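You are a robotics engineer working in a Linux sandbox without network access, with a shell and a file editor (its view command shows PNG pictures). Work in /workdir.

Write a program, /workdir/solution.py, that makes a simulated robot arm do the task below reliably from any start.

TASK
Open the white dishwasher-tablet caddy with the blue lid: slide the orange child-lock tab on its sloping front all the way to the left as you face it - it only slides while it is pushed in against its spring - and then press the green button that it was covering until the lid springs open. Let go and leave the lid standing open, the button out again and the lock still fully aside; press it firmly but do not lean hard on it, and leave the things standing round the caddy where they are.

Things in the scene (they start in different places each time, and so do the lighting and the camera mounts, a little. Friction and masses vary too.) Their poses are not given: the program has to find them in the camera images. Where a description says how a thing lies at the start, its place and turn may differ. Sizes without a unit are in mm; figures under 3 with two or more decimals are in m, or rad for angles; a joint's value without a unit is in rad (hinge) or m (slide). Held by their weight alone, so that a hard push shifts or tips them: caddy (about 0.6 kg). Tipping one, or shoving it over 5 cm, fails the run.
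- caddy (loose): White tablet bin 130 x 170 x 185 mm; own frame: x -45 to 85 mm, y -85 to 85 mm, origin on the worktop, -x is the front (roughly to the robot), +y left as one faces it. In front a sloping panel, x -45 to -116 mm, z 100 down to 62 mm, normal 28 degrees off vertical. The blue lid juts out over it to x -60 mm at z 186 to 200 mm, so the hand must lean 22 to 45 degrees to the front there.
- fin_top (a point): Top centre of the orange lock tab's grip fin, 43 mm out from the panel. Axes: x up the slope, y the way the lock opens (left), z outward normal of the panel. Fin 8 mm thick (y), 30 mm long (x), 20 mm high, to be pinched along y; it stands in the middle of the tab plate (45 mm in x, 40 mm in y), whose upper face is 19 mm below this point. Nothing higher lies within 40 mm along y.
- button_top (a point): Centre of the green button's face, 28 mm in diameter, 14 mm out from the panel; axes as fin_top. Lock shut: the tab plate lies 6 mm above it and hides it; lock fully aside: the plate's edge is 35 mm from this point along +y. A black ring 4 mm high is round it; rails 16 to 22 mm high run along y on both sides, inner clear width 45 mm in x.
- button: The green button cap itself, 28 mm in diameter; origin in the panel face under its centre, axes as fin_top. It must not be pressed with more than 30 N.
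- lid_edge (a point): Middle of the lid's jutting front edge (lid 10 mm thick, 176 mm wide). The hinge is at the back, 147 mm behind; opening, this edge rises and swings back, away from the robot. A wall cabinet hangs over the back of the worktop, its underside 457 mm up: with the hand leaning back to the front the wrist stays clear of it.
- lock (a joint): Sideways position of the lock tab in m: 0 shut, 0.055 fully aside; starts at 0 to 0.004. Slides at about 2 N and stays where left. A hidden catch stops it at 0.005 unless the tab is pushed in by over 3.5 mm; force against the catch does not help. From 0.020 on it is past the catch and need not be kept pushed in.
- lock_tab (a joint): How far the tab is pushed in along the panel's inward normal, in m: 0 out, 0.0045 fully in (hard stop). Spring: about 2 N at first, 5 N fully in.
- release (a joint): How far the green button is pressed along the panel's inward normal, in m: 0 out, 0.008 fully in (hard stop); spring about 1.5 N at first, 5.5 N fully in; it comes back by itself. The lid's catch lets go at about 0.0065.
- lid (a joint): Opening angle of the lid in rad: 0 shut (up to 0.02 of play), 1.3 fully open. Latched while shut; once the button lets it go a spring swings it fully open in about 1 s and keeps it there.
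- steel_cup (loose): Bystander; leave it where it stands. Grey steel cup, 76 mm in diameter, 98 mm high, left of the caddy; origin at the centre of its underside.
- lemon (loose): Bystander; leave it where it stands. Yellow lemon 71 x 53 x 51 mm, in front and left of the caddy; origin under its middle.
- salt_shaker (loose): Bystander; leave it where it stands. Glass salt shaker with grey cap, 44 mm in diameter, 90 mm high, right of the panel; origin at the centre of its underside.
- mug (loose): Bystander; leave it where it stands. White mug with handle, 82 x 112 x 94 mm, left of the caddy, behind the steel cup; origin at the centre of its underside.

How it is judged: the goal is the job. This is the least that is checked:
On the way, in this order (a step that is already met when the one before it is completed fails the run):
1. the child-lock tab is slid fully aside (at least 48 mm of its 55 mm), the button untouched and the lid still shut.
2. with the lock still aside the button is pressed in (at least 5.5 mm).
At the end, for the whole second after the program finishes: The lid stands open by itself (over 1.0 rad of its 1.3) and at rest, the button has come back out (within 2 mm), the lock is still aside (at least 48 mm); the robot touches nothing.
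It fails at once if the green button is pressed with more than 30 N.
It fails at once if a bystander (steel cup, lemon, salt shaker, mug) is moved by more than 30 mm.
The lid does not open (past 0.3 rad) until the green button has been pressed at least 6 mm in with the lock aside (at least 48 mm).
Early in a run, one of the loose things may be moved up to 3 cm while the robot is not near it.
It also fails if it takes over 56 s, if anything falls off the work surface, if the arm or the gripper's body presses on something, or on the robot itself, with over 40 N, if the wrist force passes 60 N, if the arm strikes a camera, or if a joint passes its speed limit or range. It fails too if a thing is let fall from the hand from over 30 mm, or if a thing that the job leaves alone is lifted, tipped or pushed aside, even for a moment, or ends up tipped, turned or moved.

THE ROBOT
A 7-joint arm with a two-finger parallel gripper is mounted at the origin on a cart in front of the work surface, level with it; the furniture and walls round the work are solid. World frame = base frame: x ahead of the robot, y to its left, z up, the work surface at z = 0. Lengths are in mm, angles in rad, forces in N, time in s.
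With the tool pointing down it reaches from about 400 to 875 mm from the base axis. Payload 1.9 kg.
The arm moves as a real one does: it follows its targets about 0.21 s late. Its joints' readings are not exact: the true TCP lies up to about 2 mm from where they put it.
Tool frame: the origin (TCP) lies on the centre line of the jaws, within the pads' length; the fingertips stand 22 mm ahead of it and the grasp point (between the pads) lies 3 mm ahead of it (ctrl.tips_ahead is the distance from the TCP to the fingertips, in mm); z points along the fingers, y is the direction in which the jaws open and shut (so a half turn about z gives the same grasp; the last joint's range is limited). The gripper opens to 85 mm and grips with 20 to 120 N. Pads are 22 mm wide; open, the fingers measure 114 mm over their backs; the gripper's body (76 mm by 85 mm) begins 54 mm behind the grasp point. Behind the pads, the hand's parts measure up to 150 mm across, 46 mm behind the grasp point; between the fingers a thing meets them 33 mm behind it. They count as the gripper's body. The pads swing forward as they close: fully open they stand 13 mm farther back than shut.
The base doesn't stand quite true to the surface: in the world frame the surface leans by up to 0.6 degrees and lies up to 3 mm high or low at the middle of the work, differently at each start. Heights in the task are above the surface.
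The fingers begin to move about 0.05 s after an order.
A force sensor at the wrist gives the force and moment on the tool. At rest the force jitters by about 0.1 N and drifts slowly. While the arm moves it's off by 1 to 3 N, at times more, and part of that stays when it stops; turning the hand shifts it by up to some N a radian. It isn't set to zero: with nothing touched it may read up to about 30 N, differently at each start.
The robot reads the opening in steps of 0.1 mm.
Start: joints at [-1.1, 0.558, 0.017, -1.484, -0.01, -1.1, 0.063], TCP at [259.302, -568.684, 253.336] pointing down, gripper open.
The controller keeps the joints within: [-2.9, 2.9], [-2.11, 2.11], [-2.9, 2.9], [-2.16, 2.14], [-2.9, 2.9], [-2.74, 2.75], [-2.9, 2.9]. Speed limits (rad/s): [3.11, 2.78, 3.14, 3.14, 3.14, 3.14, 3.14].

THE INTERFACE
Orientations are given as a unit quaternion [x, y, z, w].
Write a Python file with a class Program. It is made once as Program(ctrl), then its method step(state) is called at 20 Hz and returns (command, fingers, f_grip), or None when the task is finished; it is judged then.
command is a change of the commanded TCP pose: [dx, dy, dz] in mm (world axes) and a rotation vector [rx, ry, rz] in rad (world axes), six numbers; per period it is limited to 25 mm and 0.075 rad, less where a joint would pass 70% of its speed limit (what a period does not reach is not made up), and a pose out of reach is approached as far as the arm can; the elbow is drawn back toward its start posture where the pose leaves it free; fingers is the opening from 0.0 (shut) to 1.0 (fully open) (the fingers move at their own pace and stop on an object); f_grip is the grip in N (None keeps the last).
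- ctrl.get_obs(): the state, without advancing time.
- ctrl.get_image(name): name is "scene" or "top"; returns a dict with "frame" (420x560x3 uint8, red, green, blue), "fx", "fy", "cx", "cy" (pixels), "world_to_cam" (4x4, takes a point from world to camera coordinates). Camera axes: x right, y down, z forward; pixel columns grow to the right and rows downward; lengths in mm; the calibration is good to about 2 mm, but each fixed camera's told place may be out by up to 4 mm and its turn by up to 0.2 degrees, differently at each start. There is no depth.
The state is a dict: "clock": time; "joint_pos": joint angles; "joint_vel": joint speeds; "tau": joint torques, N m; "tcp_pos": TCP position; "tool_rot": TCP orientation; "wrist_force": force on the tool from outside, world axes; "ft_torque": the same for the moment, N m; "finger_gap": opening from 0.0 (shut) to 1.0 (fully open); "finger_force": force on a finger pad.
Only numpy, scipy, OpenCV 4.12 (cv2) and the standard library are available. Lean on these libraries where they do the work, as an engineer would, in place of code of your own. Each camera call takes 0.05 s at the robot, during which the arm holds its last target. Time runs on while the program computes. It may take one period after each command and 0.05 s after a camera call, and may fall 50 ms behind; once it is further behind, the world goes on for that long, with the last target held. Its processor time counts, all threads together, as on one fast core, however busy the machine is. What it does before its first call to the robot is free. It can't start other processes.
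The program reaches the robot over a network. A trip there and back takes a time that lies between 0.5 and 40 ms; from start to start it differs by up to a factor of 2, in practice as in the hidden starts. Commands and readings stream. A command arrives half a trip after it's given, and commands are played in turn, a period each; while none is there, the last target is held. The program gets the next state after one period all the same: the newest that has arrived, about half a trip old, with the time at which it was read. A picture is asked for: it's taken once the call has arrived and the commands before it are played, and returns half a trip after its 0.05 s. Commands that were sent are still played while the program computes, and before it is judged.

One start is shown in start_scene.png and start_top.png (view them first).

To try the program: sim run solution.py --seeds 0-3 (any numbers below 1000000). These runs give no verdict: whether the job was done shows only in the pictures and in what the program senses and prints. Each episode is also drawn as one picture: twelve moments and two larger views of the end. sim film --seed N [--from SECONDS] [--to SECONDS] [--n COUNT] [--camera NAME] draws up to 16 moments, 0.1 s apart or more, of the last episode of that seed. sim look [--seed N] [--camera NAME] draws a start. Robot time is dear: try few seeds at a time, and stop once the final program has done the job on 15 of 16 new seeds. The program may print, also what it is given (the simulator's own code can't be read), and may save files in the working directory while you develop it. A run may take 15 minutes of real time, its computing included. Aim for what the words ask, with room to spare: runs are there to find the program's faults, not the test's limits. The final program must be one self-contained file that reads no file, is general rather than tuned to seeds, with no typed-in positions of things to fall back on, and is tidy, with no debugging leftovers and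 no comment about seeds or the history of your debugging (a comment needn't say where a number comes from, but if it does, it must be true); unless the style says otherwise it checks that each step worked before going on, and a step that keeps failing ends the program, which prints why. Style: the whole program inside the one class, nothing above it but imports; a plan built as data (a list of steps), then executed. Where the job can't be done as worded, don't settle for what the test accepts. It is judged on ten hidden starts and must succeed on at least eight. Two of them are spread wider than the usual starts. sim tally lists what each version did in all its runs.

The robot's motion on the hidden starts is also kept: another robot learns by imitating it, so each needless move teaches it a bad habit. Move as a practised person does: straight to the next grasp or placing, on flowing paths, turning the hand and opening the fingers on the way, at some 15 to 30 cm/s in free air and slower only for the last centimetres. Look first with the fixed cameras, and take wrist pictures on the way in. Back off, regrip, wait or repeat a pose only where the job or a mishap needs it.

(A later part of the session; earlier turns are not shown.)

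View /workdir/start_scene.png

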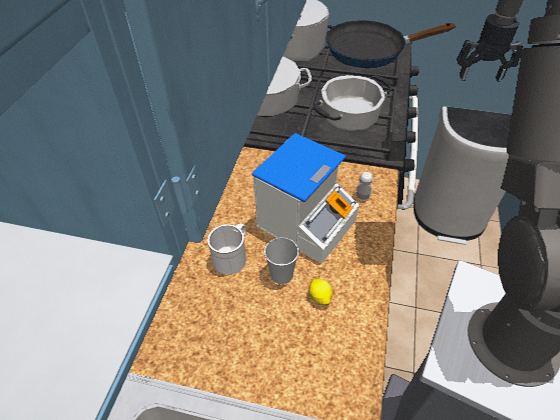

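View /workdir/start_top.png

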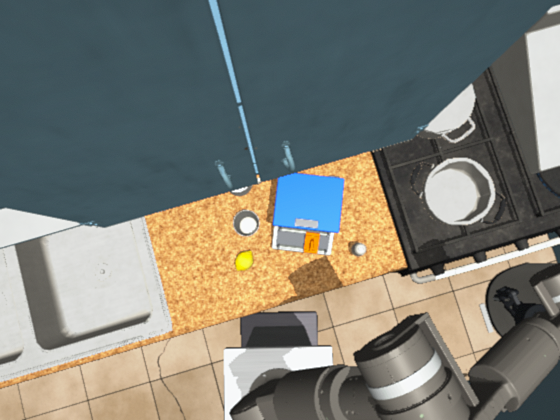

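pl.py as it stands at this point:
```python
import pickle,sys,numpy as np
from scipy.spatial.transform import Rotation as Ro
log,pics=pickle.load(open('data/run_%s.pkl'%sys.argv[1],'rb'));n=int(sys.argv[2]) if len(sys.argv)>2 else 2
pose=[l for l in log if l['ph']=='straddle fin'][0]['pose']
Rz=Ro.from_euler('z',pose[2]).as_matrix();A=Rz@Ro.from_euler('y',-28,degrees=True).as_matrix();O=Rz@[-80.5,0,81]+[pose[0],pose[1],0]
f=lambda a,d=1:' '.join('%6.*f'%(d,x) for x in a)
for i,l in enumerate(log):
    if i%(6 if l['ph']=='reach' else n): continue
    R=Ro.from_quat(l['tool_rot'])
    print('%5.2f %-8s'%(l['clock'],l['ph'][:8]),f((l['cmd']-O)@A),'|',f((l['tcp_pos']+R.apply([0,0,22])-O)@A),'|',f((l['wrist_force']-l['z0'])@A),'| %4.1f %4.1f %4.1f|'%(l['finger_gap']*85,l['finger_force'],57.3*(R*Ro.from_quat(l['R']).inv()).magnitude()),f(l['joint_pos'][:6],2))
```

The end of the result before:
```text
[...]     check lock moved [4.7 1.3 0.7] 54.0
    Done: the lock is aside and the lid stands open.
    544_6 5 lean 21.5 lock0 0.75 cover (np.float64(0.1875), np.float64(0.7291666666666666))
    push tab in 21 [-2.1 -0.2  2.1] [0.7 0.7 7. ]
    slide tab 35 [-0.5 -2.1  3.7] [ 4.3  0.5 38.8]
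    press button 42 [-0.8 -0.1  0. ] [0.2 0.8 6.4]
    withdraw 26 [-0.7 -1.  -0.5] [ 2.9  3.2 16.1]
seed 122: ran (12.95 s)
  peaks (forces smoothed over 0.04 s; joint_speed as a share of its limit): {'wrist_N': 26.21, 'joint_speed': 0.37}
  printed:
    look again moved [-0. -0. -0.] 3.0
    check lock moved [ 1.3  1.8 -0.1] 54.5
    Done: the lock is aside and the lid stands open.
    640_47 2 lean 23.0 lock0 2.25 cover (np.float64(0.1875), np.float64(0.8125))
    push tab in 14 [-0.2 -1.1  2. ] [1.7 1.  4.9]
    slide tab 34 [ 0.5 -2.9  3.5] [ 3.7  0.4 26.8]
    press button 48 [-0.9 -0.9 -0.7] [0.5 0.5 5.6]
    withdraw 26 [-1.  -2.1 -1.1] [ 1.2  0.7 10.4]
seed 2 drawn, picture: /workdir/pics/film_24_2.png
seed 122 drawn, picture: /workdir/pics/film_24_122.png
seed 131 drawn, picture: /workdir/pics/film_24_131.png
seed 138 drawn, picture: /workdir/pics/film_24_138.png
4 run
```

```bash
cd /workdir; python3 pl.py 535_-134 1 | grep -E "pinch|push|slide|go to"; python3 pl.py 550_93 1 | grep -E "push|slide"
```

View /workdir/pics/film_24_131.png

```text
 3.81 pinch fi    0.0  -26.0   31.0 |   -1.2  -27.1   34.2 |    0.0    0.0    0.0 | 28.0  0.0  0.1|   0.37   0.63  -0.77  -2.15   1.35  -0.35
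 3.86 pinch fi    0.0  -26.0   31.0 |   -1.2  -27.1   33.5 |    0.3   -0.3    0.1 | 28.0  0.0  0.1|   0.37   0.63  -0.77  -2.15   1.35  -0.35
 3.91 pinch fi    0.0  -26.0   31.0 |   -1.3  -27.0   33.1 |    0.2   -0.1   -0.0 | 24.7  0.0  0.1|   0.37   0.64  -0.77  -2.15   1.35  -0.35
 3.96 pinch fi    0.0  -26.0   31.0 |   -1.3  -26.9   32.8 |    0.2   -0.2   -0.1 | 21.2  0.0  0.1|   0.37   0.64  -0.77  -2.15   1.35  -0.35
 4.01 pinch fi    0.0  -26.0   31.0 |   -1.3  -26.8   32.6 |    0.3   -0.0   -0.2 | 17.7  0.0  0.1|   0.37   0.64  -0.77  -2.15   1.35  -0.35
 4.06 pinch fi    0.0  -26.0   31.0 |   -1.3  -27.1   32.5 |    0.1   -1.6    1.0 | 14.3  0.7  0.1|   0.37   0.64  -0.77  -2.15   1.35  -0.35
 4.11 pinch fi    0.0  -26.0   31.0 |   -1.3  -27.2   32.4 |    0.2   -1.6    1.3 | 10.7  0.7  0.1|   0.37   0.64  -0.77  -2.15   1.35  -0.35
 4.16 push tab   -0.0  -26.0   30.2 |   -1.3  -27.2   32.3 |    1.7   -0.1    2.4 |  7.4 15.0  0.1|   0.37   0.64  -0.77  -2.15   1.35  -0.35
 4.21 push tab   -0.0  -26.0   29.4 |   -1.3  -27.1   32.2 |    2.3   -1.1    2.4 |  7.1 22.4  0.1|   0.37   0.64  -0.77  -2.15   1.35  -0.35
 4.26 push tab   -0.0  -26.0   28.6 |   -1.3  -27.1   32.1 |    3.0   -1.6    2.4 |  7.1 22.5  0.1|   0.37   0.64  -0.77  -2.15   1.35  -0.35
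 4.31 push tab   -0.0  -26.0   27.8 |   -1.3  -27.1   31.9 |    1.9   -1.7    2.5 |  7.1 22.5  0.1|   0.36   0.64  -0.77  -2.15   1.36  -0.35
 4.36 push tab   -0.0  -26.0   27.6 |   -1.3  -27.1   31.5 |    2.5   -1.8    2.8 |  7.1 22.5  0.1|   0.36   0.64  -0.76  -2.15   1.36  -0.35
 4.41 push tab   -0.0  -26.0   27.5 |   -1.1  -26.9   30.9 |   -0.2   -2.1    3.2 |  7.1 22.5  0.1|   0.36   0.64  -0.76  -2.15   1.36  -0.35
 4.46 push tab   -0.0  -26.0   27.3 |   -0.8  -26.6   30.2 |   -0.1   -1.6    3.6 |  7.1 22.6  0.1|   0.36   0.64  -0.76  -2.15   1.36  -0.34
 4.51 push tab   -0.0  -26.0   27.1 |   -0.5  -26.5   29.5 |   -0.3   -1.5    3.9 |  7.1 22.6  0.0|   0.36   0.64  -0.76  -2.15   1.36  -0.34
 4.56 push tab   -0.0  -26.0   26.9 |   -0.3  -26.4   29.1 |   -0.2   -1.3    3.9 |  7.1 22.6  0.0|   0.35   0.64  -0.76  -2.15   1.37  -0.34
 4.61 push tab   -0.0  -26.0   26.8 |   -0.2  -26.3   28.7 |   -0.1   -1.3    4.1 |  7.1 22.6  0.0|   0.35   0.64  -0.76  -2.15   1.37  -0.34
 4.66 push tab   -0.0  -26.0   26.6 |   -0.0  -26.3   28.4 |   -0.2   -1.0    4.3 |  7.1 22.6  0.0|   0.35   0.64  -0.75  -2.15   1.37  -0.34
 4.71 push tab   -0.0  -26.0   26.4 |    0.1  -26.3   28.2 |   -0.2   -1.2    4.3 |  7.1 22.6  0.1|   0.35   0.64  -0.75  -2.15   1.37  -0.34
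 4.76 push tab   -0.0  -26.0   26.2 |    0.3  -26.3   28.0 |   -0.2   -1.0    4.2 |  7.1 22.7  0.1|   0.35   0.64  -0.75  -2.15   1.37  -0.34
 4.81 push tab   -0.0  -26.0   26.1 |    0.3  -26.2   27.8 |   -0.4   -0.8    4.2 |  7.1 22.7  0.1|   0.35   0.64  -0.75  -2.15   1.37  -0.34
 4.86 push tab   -0.0  -26.0   25.9 |    0.4  -26.2   27.6 |   -0.1   -0.9    4.2 |  7.1 22.7  0.1|   0.35   0.64  -0.75  -2.15   1.37  -0.34
 4.91 push tab   -0.0  -26.0   25.7 |    0.5  -26.2   27.4 |   -0.3   -1.0    4.4 |  7.1 22.7  0.1|   0.35   0.64  -0.75  -2.15   1.37  -0.34
 4.96 push tab   -0.0  -26.0   25.5 |    0.5  -26.2   27.2 |   -0.4   -1.0    4.5 |  7.1 22.7  0.1|   0.35   0.64  -0.75  -2.15   1.37  -0.34
 5.01 push tab   -0.0  -26.0   25.4 |    0.5  -26.2   27.0 |   -0.2   -1.1    4.6 |  7.1 22.7  0.1|   0.35   0.64  -0.75  -2.15   1.37  -0.34
 5.06 slide ta   -0.0  -25.5   25.2 |    0.6  -26.2   26.8 |    0.1   -0.8    7.0 |  7.1 23.0  0.1|   0.35   0.64  -0.75  -2.15   1.38  -0.34
 5.11 slide ta   -0.0  -24.5   25.2 |    0.7  -26.2   26.7 |    0.9   -0.7   10.1 |  7.1 23.4  0.1|   0.35   0.64  -0.75  -2.15   1.38  -0.34
 5.16 slide ta   -0.0  -23.4   25.2 |    0.8  -26.2   26.6 |    1.1   -0.8   12.0 |  7.1 23.6  0.1|   0.35   0.64  -0.75  -2.15   1.38  -0.34
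 5.21 slide ta   -0.0  -22.3   25.2 |    0.9  -26.2   26.5 |    1.3   -1.0   12.8 |  7.1 23.7  0.1|   0.35   0.64  -0.75  -2.15   1.38  -0.34
 5.26 slide ta   -0.0  -21.2   25.2 |    1.1  -26.3   26.4 |    1.7   -0.6   14.4 |  7.1 23.9  0.1|   0.35   0.64  -0.75  -2.15   1.38  -0.34
 5.31 slide ta   -0.0  -20.0   25.2 |    1.2  -26.3   26.2 |    1.9   -0.3   16.8 |  7.1 24.2  0.2|   0.35   0.64  -0.75  -2.15   1.38  -0.34
 5.36 slide ta   -0.0  -18.7   25.2 |    1.4  -26.3   26.0 |    2.6   -1.0   20.0 |  7.1 24.5  0.2|   0.35   0.64  -0.75  -2.15   1.38  -0.34
 5.41 slide ta   -0.0  -17.2   25.2 |    1.7  -26.0   25.8 |    3.1   -2.1   22.7 |  7.1 24.8  0.3|   0.35   0.64  -0.75  -2.15   1.38  -0.34
 5.46 slide ta   -0.0  -15.3   25.2 |    1.8  -24.9   25.6 |    4.2   -2.4   27.1 |  7.1 25.4  0.4|   0.35   0.64  -0.75  -2.15   1.38  -0.34
 5.51 slide ta   -0.0  -13.1   25.2 |    1.9  -23.3   25.5 |    4.8   -2.6   32.1 |  7.1 26.0  0.4|   0.35   0.64  -0.75  -2.15   1.38  -0.34
 5.56 slide ta   -0.0  -10.3   25.2 |    2.0  -21.4   25.3 |    5.9   -2.3   37.0 |  7.1 26.5  0.5|   0.36   0.64  -0.75  -2.14   1.38  -0.34
 5.61 slide ta   -0.0   -7.3   25.2 |    2.1  -19.1   25.1 |    7.1   -2.0   41.6 |  7.1 27.1  0.6|   0.36   0.65  -0.75  -2.14   1.38  -0.34
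 5.66 slide ta   -0.0   -4.3   25.2 |    2.3  -17.0   25.0 |    6.9   -2.4   39.6 |  7.1 26.9  0.7|   0.37   0.65  -0.75  -2.14   1.38  -0.34
 5.71 slide ta   -0.0   -1.3   25.2 |    2.4  -14.8   25.0 |    7.3   -2.3   37.4 |  7.1 26.6  0.8|   0.38   0.65  -0.75  -2.14   1.38  -0.34
 5.76 slide ta   -0.0    1.7   25.6 |    2.4  -12.7   25.0 |    7.3   -2.6   38.4 |  7.1 26.7  0.8|   0.38   0.65  -0.75  -2.14   1.37  -0.34
 5.81 slide ta   -0.0    4.7   26.0 |    2.4  -10.3   25.0 |    6.6   -2.3   39.8 |  7.1 26.9  0.8|   0.39   0.65  -0.76  -2.14   1.37  -0.34
 5.86 slide ta   -0.0    7.7   26.4 |    2.4   -7.7   25.1 |    6.7   -3.1   40.6 |  7.1 27.0  0.8|   0.40   0.66  -0.76  -2.14   1.37  -0.34
 5.91 slide ta   -0.0   10.7   26.8 |    2.5   -5.1   25.1 |    6.6   -2.8   38.5 |  7.1 26.7  0.8|   0.41   0.66  -0.76  -2.13   1.36  -0.34
 5.96 slide ta   -0.0   13.7   27.2 |    2.5   -2.4   25.2 |    5.1   -2.3   34.6 |  7.1 26.3  0.8|   0.43   0.66  -0.77  -2.13   1.36  -0.34
 6.01 slide ta   -0.0   16.7   27.6 |    2.6    0.3   25.4 |    4.8   -2.4   29.6 |  7.1 25.7  0.8|   0.44   0.67  -0.77  -2.13   1.35  -0.34
 6.06 slide ta   -0.0   19.7   28.0 |    2.6    3.1   25.5 |    4.2   -2.5   24.9 |  7.1 25.1  0.8|   0.45   0.67  -0.78  -2.13   1.35  -0.34
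 6.11 slide ta   -0.0   21.9   28.0 |    2.7    6.0   25.7 |    3.8   -2.4   18.4 |  7.1 24.4  0.8|   0.46   0.68  -0.78  -2.13   1.34  -0.34
 6.16 slide ta   -0.0   23.6   28.0 |    2.6    9.2   25.8 |    4.5   -1.9   11.7 |  7.1 23.6  0.8|   0.47   0.68  -0.79  -2.12   1.34  -0.34
 6.21 slide ta   -0.0   24.8   28.0 |    2.7   12.3   26.0 |    4.2   -1.9    6.3 |  7.1 23.0  0.7|   0.48   0.68  -0.79  -2.12   1.34  -0.34
 6.26 slide ta   -0.0   25.8   28.0 |    2.7   15.2   26.1 |    4.9   -2.4    4.7 |  7.1 22.8  0.7|   0.49   0.69  -0.79  -2.12   1.33  -0.34
 6.31 slide ta   -0.0   26.5   28.0 |    2.6   17.8   26.1 |    4.7   -1.6    4.5 |  7.1 22.8  0.7|   0.50   0.69  -0.80  -2.12   1.33  -0.34
 6.36 slide ta   -0.0   27.0   28.0 |    2.6   19.9   26.2 |    4.5   -1.7    4.7 |  7.1 22.8  0.7|   0.51   0.69  -0.80  -2.11   1.32  -0.34
 6.41 slide ta   -0.0   27.5   28.0 |    2.6   21.7   26.3 |    4.8   -2.0    4.6 |  7.1 22.8  0.7|   0.52   0.70  -0.80  -2.11   1.32  -0.34
 6.46 slide ta   -0.0   27.8   27.9 |    2.6   23.1   26.4 |    4.9   -1.7    4.8 |  7.1 22.8  0.7|   0.52   0.70  -0.81  -2.11   1.32  -0.35
 6.51 slide ta   -0.0   28.1   27.9 |    2.6   24.2   26.4 |    4.7   -2.2    4.6 |  7.1 22.7  0.7|   0.53   0.70  -0.81  -2.11   1.32  -0.35
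 6.56 slide ta   -0.0   28.4   27.9 |    2.5   25.0   26.4 |    4.2   -2.8    4.4 |  7.1 22.7  0.7|   0.53   0.70  -0.81  -2.11   1.32  -0.35
 6.61 slide ta   -0.0   28.7   27.9 |    2.4   25.6   26.5 |    3.7   -3.4    4.4 |  7.1 22.7  0.7|   0.53   0.70  -0.81  -2.11   1.32  -0.35
 6.66 slide ta   -0.0   29.0   27.8 |    2.4   26.0   26.5 |    3.5   -3.6    4.6 |  7.1 22.7  0.7|   0.54   0.70  -0.81  -2.11   1.32  -0.35
 6.71 slide ta   -0.0   29.3   27.8 |    2.4   26.4   26.5 |    3.6   -3.4    4.3 |  7.1 22.7  0.7|   0.54   0.70  -0.81  -2.11   1.32  -0.35
 6.76 slide ta   -0.0   29.6   27.8 |    2.3   26.8   26.5 |    3.5   -3.4    4.5 |  7.1 22.7  0.7|   0.54   0.70  -0.81  -2.11   1.32  -0.35
 6.81 slide ta   -0.0   29.9   27.8 |    2.3   27.1   26.5 |    3.7   -3.5    4.7 |  7.1 22.7  0.7|   0.54   0.70  -0.81  -2.11   1.31  -0.35
 6.86 go to bu    0.0   29.9   27.9 |    2.3   27.5   26.4 |    3.4   -3.6    4.8 |  7.1 22.7  0.7|   0.54   0.70  -0.81  -2.11   1.31  -0.35
 6.91 go to bu    0.0   29.8   28.6 |    2.3   27.8   26.4 |    3.2   -3.7    4.9 |  7.1 22.8  0.7|   0.54   0.70  -0.81  -2.11   1.31  -0.35
 6.96 go to bu    0.2   29.7   30.6 |    1.6   28.7   26.4 |    0.2    0.1   -0.2 | 13.0  0.0  0.6|   0.54   0.71  -0.81  -2.11   1.31  -0.35
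 7.01 go to bu    0.4   29.5   34.1 |    0.8   29.6   26.6 |    0.2   -0.0   -0.3 | 20.3  0.0  0.5|   0.54   0.71  -0.81  -2.11   1.31  -0.35
 7.06 go to bu    0.6   29.1   39.2 |    0.6   29.6   27.2 |    0.2   -0.2   -0.4 | 22.0  0.0  0.4|   0.55   0.71  -0.82  -2.11   1.31  -0.36
 7.11 go to bu    1.0   28.4   45.6 |    0.6   29.5   28.3 |    0.4   -0.1   -0.3 | 22.0  0.0  0.3|   0.55   0.71  -0.82  -2.11   1.30  -0.36
 7.16 go to bu    1.4   26.8   52.6 |    0.6   29.2   30.1 |    0.5   -0.2   -0.4 | 22.0  0.0  0.3|   0.56   0.71  -0.83  -2.11   1.30  -0.36
 7.21 go to bu    1.8   23.1   59.1 |    0.6   28.8   32.7 |    0.3    0.0   -0.4 | 22.0  0.0  0.2|   0.57   0.71  -0.84  -2.11   1.29  -0.37
 7.26 go to bu    2.1   16.9   63.0 |    0.7   28.4   36.2 |    0.1   -0.4   -0.5 | 22.0  0.0  0.2|   0.58   0.71  -0.85  -2.11   1.27  -0.38
 7.31 go to bu    2.2    9.5   64.0 |    1.3   27.7   40.7 |    0.1   -0.1   -0.3 | 22.0  0.0  0.2|   0.60   0.70  -0.87  -2.11   1.26  -0.38
 7.36 go to bu    2.3    2.1   63.1 |    2.7   26.7   45.6 |   -0.3    0.4    0.2 | 22.0  0.0  0.3|   0.61   0.70  -0.89  -2.11   1.25  -0.39
 7.41 go to bu    2.3   -5.0   60.8 |    4.8   24.7   50.3 |   -0.1   -0.2   -0.1 | 22.0  0.0  0.5|   0.62   0.69  -0.90  -2.11   1.24  -0.40
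 7.46 go to bu    2.3  -11.7   57.5 |    7.2   21.7   54.4 |    1.3   -1.1   -0.1 | 22.0  0.0  0.6|   0.62   0.69  -0.91  -2.11   1.23  -0.41
 7.51 go to bu    2.3  -17.6   52.9 |    7.5   17.9   57.4 |    0.9    0.5   -0.4 | 16.1  0.0  0.8|   0.62   0.68  -0.92  -2.11   1.23  -0.41
 7.56 go to bu    2.3  -22.4   47.4 |    6.9   12.2   59.2 |    0.2    1.2    0.0 |  8.8  0.0  0.9|   0.60   0.67  -0.92  -2.12   1.23  -0.41
 7.61 go to bu    2.3  -25.4   41.6 |    7.4    3.7   60.0 |    1.1   -1.0    1.3 |  1.4  0.0  1.1|   0.58   0.66  -0.92  -2.12   1.23  -0.41
 7.66 go to bu    2.3  -26.9   36.6 |    7.9   -3.5   59.1 |    1.1   -0.6    0.4 |  0.0  0.0  1.0|   0.56   0.66  -0.91  -2.12   1.24  -0.41
 7.71 go to bu    2.3  -27.4   33.0 |    7.6   -8.8   56.4 |   -0.2   -0.5    0.0 |  0.0  0.0  0.9|   0.53   0.65  -0.90  -2.13   1.26  -0.41
 7.76 go to bu    2.3  -27.5   30.9 |    7.4  -13.6   52.7 |   -0.7   -0.7    0.0 |  0.0  0.0  0.9|   0.50   0.65  -0.89  -2.13   1.28  -0.41
 7.81 go to bu    2.3  -27.5   30.1 |    7.3  -17.6   48.4 |   -0.2   -1.1    0.1 |  0.0  0.0  0.8|   0.47   0.65  -0.87  -2.13   1.30  -0.40
 7.86 go to bu    2.3  -27.5   30.0 |    7.3  -20.6   44.5 |   -0.3   -1.1   -0.1 |  0.0  0.0  0.7|   0.45   0.65  -0.85  -2.13   1.31  -0.40
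 4.71 push tab   -0.0  -26.8   30.2 |    0.7  -27.1   32.1 |    1.5   -0.7    2.3 |  7.4 16.1  0.1|   0.81   0.63  -0.73  -2.14   1.22  -0.29
 4.76 push tab   -0.0  -26.8   29.4 |    0.7  -27.1   32.0 |    1.7   -0.4    2.3 |  7.3 21.7  0.1|   0.81   0.63  -0.73  -2.14   1.22  -0.29
 4.81 push tab   -0.0  -26.8   28.6 |    0.6  -27.1   31.9 |    2.2   -0.5    2.5 |  7.3 21.7  0.1|   0.81   0.63  -0.73  -2.14   1.22  -0.28
 4.86 push tab   -0.0  -26.8   27.8 |    0.7  -27.1   31.7 |    0.9   -1.4    2.7 |  7.3 21.7  0.1|   0.81   0.63  -0.73  -2.14   1.22  -0.28
 4.91 push tab   -0.0  -26.8   27.6 |    0.7  -27.1   31.2 |    1.4   -1.0    3.0 |  7.3 21.8  0.1|   0.81   0.63  -0.72  -2.14   1.23  -0.28
 4.96 push tab   -0.0  -26.8   27.5 |    0.6  -27.1   30.7 |    2.2   -1.0    3.5 |  7.3 21.8  0.1|   0.81   0.63  -0.72  -2.14   1.23  -0.28
 5.01 push tab   -0.0  -26.8   27.3 |    0.6  -27.1   30.1 |    3.0   -0.4    3.8 |  7.3 21.9  0.1|   0.80   0.63  -0.72  -2.14   1.23  -0.28
 5.06 push tab   -0.0  -26.8   27.1 |    0.6  -27.1   29.5 |    3.6    0.2    4.2 |  7.3 21.9  0.1|   0.80   0.63  -0.72  -2.14   1.23  -0.28
 5.11 push tab   -0.0  -26.8   26.9 |    0.7  -27.0   29.1 |    0.4   -1.7    4.6 |  7.3 21.9  0.1|   0.80   0.63  -0.72  -2.14   1.23  -0.28
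 5.16 push tab   -0.0  -26.8   26.8 |    0.7  -27.1   28.7 |    1.3   -1.1    4.7 |  7.3 22.0  0.1|   0.80   0.63  -0.71  -2.14   1.23  -0.28
 5.21 push tab   -0.0  -26.8   26.6 |    0.7  -27.1   28.4 |    1.4   -0.9    5.0 |  7.3 22.0  0.1|   0.80   0.63  -0.71  -2.14   1.23  -0.28
 5.26 push tab   -0.0  -26.8   26.4 |    0.7  -27.1   28.2 |    1.4   -0.9    5.3 |  7.3 22.0  0.1|   0.80   0.63  -0.71  -2.14   1.24  -0.28
 5.31 push tab   -0.0  -26.8   26.2 |    0.7  -27.1   28.0 |    1.6   -0.8    5.3 |  7.3 22.0  0.1|   0.79   0.63  -0.71  -2.14   1.24  -0.28
 5.36 push tab   -0.0  -26.8   26.1 |    0.7  -27.1   27.8 |    1.5   -1.0    5.4 |  7.3 22.0  0.1|   0.79   0.63  -0.71  -2.14   1.24  -0.28
 5.41 push tab   -0.0  -26.8   25.9 |    0.7  -27.1   27.6 |    1.4   -1.0    5.4 |  7.3 22.0  0.1|   0.79   0.63  -0.71  -2.14   1.24  -0.28
 5.46 slide ta   -0.0  -26.3   25.9 |    0.7  -27.1   27.4 |    2.0   -1.1   10.5 |  7.3 22.6  0.1|   0.79   0.63  -0.71  -2.14   1.24  -0.28
 5.51 slide ta   -0.0  -25.3   25.9 |    0.8  -27.1   27.3 |    3.1   -0.2   13.8 |  7.3 23.1  0.1|   0.79   0.63  -0.71  -2.14   1.24  -0.27
 5.56 slide ta   -0.0  -24.2   25.9 |    0.8  -27.1   27.2 |    3.5   -0.2   16.6 |  7.3 23.4  0.1|   0.79   0.63  -0.71  -2.14   1.24  -0.27
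 5.61 slide ta   -0.0  -23.1   25.9 |    0.9  -27.2   27.2 |    3.6   -0.3   16.6 |  7.3 23.4  0.1|   0.79   0.63  -0.71  -2.14   1.24  -0.27
 5.66 slide ta   -0.0  -21.9   25.9 |    0.8  -27.2   27.1 |    4.0    0.4   20.2 |  7.3 23.9  0.1|   0.79   0.63  -0.71  -2.14   1.24  -0.27
 5.71 slide ta   -0.0  -20.7   25.9 |    1.3  -27.1   26.8 |    4.4   -1.8   21.2 |  7.3 24.0  0.2|   0.79   0.63  -0.71  -2.14   1.24  -0.27
 5.76 slide ta   -0.0  -19.5   25.9 |    1.7  -26.7   26.5 |    6.0   -2.1   25.6 |  7.3 24.6  0.2|   0.79   0.64  -0.71  -2.14   1.24  -0.27
 5.81 slide ta   -0.0  -17.9   25.9 |    1.9  -25.8   26.2 |    7.6   -1.9   32.5 |  7.3 25.4  0.3|   0.79   0.64  -0.71  -2.13   1.24  -0.27
 5.86 slide ta   -0.0  -16.1   25.9 |    2.1  -24.2   25.9 |    9.6   -1.9   39.4 |  7.3 26.3  0.3|   0.80   0.64  -0.71  -2.13   1.24  -0.27
 5.91 slide ta   -0.0  -13.8   25.9 |    2.4  -22.7   25.8 |    9.6   -1.5   39.4 |  7.3 26.4  0.4|   0.80   0.64  -0.71  -2.13   1.24  -0.27
 5.96 slide ta   -0.0  -11.0   25.9 |    2.6  -21.4   25.7 |    8.4   -2.0   35.1 |  7.3 25.8  0.5|   0.81   0.64  -0.71  -2.13   1.24  -0.27
 6.01 slide ta   -0.0   -8.0   25.9 |    2.8  -20.2   25.7 |    8.0   -2.0   33.0 |  7.3 25.6  0.6|   0.81   0.64  -0.71  -2.13   1.24  -0.27
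 6.06 slide ta   -0.0   -5.0   25.9 |    3.1  -18.6   25.6 |    7.3   -2.0   31.4 |  7.3 25.4  0.7|   0.82   0.65  -0.72  -2.13   1.24  -0.27
 6.11 slide ta   -0.0   -2.0   25.9 |    3.3  -16.8   25.5 |    7.7   -2.4   30.1 |  7.3 25.2  0.8|   0.82   0.65  -0.72  -2.13   1.24  -0.27
 6.16 slide ta   -0.0    1.0   25.9 |    3.3  -14.3   25.4 |    8.2   -2.2   32.4 |  7.3 25.5  0.8|   0.83   0.65  -0.72  -2.12   1.24  -0.28
 6.21 slide ta   -0.0    4.0   26.3 |    3.3  -11.9   25.4 |    8.0   -1.9   33.5 |  7.3 25.6  0.8|   0.84   0.66  -0.73  -2.12   1.23  -0.28
 6.26 slide ta   -0.0    7.0   26.7 |    3.3   -9.2   25.4 |    7.8   -2.1   34.2 |  7.3 25.7  0.8|   0.85   0.66  -0.73  -2.12   1.23  -0.28
 6.31 slide ta   -0.0   10.0   27.1 |    3.3   -6.4   25.4 |    8.0   -2.0   33.5 |  7.3 25.6  0.8|   0.86   0.67  -0.74  -2.12   1.23  -0.28
 6.36 slide ta   -0.0   13.0   27.5 |    3.3   -3.5   25.5 |    8.0   -1.9   30.5 |  7.3 25.3  0.8|   0.88   0.67  -0.74  -2.11   1.23  -0.29
 6.41 slide ta   -0.0   16.0   27.9 |    3.3   -0.5   25.5 |    7.6   -1.5   25.9 |  7.3 24.7  0.8|   0.89   0.68  -0.75  -2.11   1.22  -0.29
 6.46 slide ta   -0.0   19.0   28.3 |    3.4    2.5   25.7 |    7.6   -1.4   19.8 |  7.3 23.9  0.8|   0.90   0.68  -0.76  -2.11   1.22  -0.29
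 6.51 slide ta   -0.0   21.4   28.7 |    3.4    5.7   25.8 |    7.6   -1.8   13.4 |  7.3 23.1  0.8|   0.91   0.69  -0.76  -2.10   1.22  -0.30
 6.56 slide ta   -0.0   23.2   28.7 |    3.3    8.8   25.9 |    7.1   -1.9    7.7 |  7.3 22.4  0.8|   0.92   0.69  -0.77  -2.10   1.21  -0.30
 6.61 slide ta   -0.0   24.5   28.7 |    3.0   11.9   26.1 |    6.6   -1.7    6.8 |  7.3 22.3  0.7|   0.93   0.70  -0.77  -2.10   1.21  -0.31
 6.66 slide ta   -0.0   25.6   28.7 |    2.7   14.8   26.4 |    5.7   -1.9    5.2 |  7.3 22.1  0.7|   0.94   0.70  -0.78  -2.09   1.21  -0.31
 6.71 slide ta   -0.0   26.3   28.7 |    2.5   17.3   26.6 |    6.2   -1.7    5.3 |  7.3 22.1  0.7|   0.95   0.71  -0.78  -2.09   1.20  -0.31
 6.76 slide ta   -0.0   26.9   28.7 |    2.4   19.5   26.7 |    5.9   -1.9    5.1 |  7.3 22.1  0.7|   0.96   0.71  -0.79  -2.09   1.20  -0.32
 6.81 slide ta   -0.0   27.4   28.7 |    2.4   21.4   26.8 |    5.8   -1.6    5.0 |  7.3 22.1  0.7|   0.97   0.71  -0.79  -2.09   1.20  -0.32
 6.86 slide ta   -0.0   27.7   28.7 |    2.3   22.9   26.9 |    5.6   -1.7    4.8 |  7.3 22.1  0.7|   0.97   0.71  -0.80  -2.08   1.20  -0.32
 6.91 slide ta   -0.0   28.0   28.7 |    2.3   24.1   27.0 |    5.6   -1.8    4.7 |  7.3 22.1  0.6|   0.98   0.72  -0.80  -2.08   1.20  -0.32
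 6.96 slide ta   -0.0   28.3   28.7 |    2.3   25.1   27.0 |    5.6   -1.8    5.2 |  7.3 22.1  0.7|   0.98   0.72  -0.80  -2.08   1.20  -0.32
 7.01 slide ta   -0.0   28.6   28.7 |    2.3   25.9   27.1 |    5.5   -1.5    5.0 |  7.3 22.1  0.7|   0.98   0.72  -0.80  -2.08   1.19  -0.32
 7.06 slide ta   -0.0   28.9   28.7 |    2.3   26.5   27.1 |    5.7   -1.7    5.1 |  7.3 22.1  0.7|   0.99   0.72  -0.80  -2.08   1.19  -0.32
 7.11 slide ta   -0.0   29.2   28.7 |    2.4   27.0   27.1 |    5.4   -1.6    5.2 |  7.3 22.0  0.7|   0.99   0.72  -0.80  -2.08   1.19  -0.32
```

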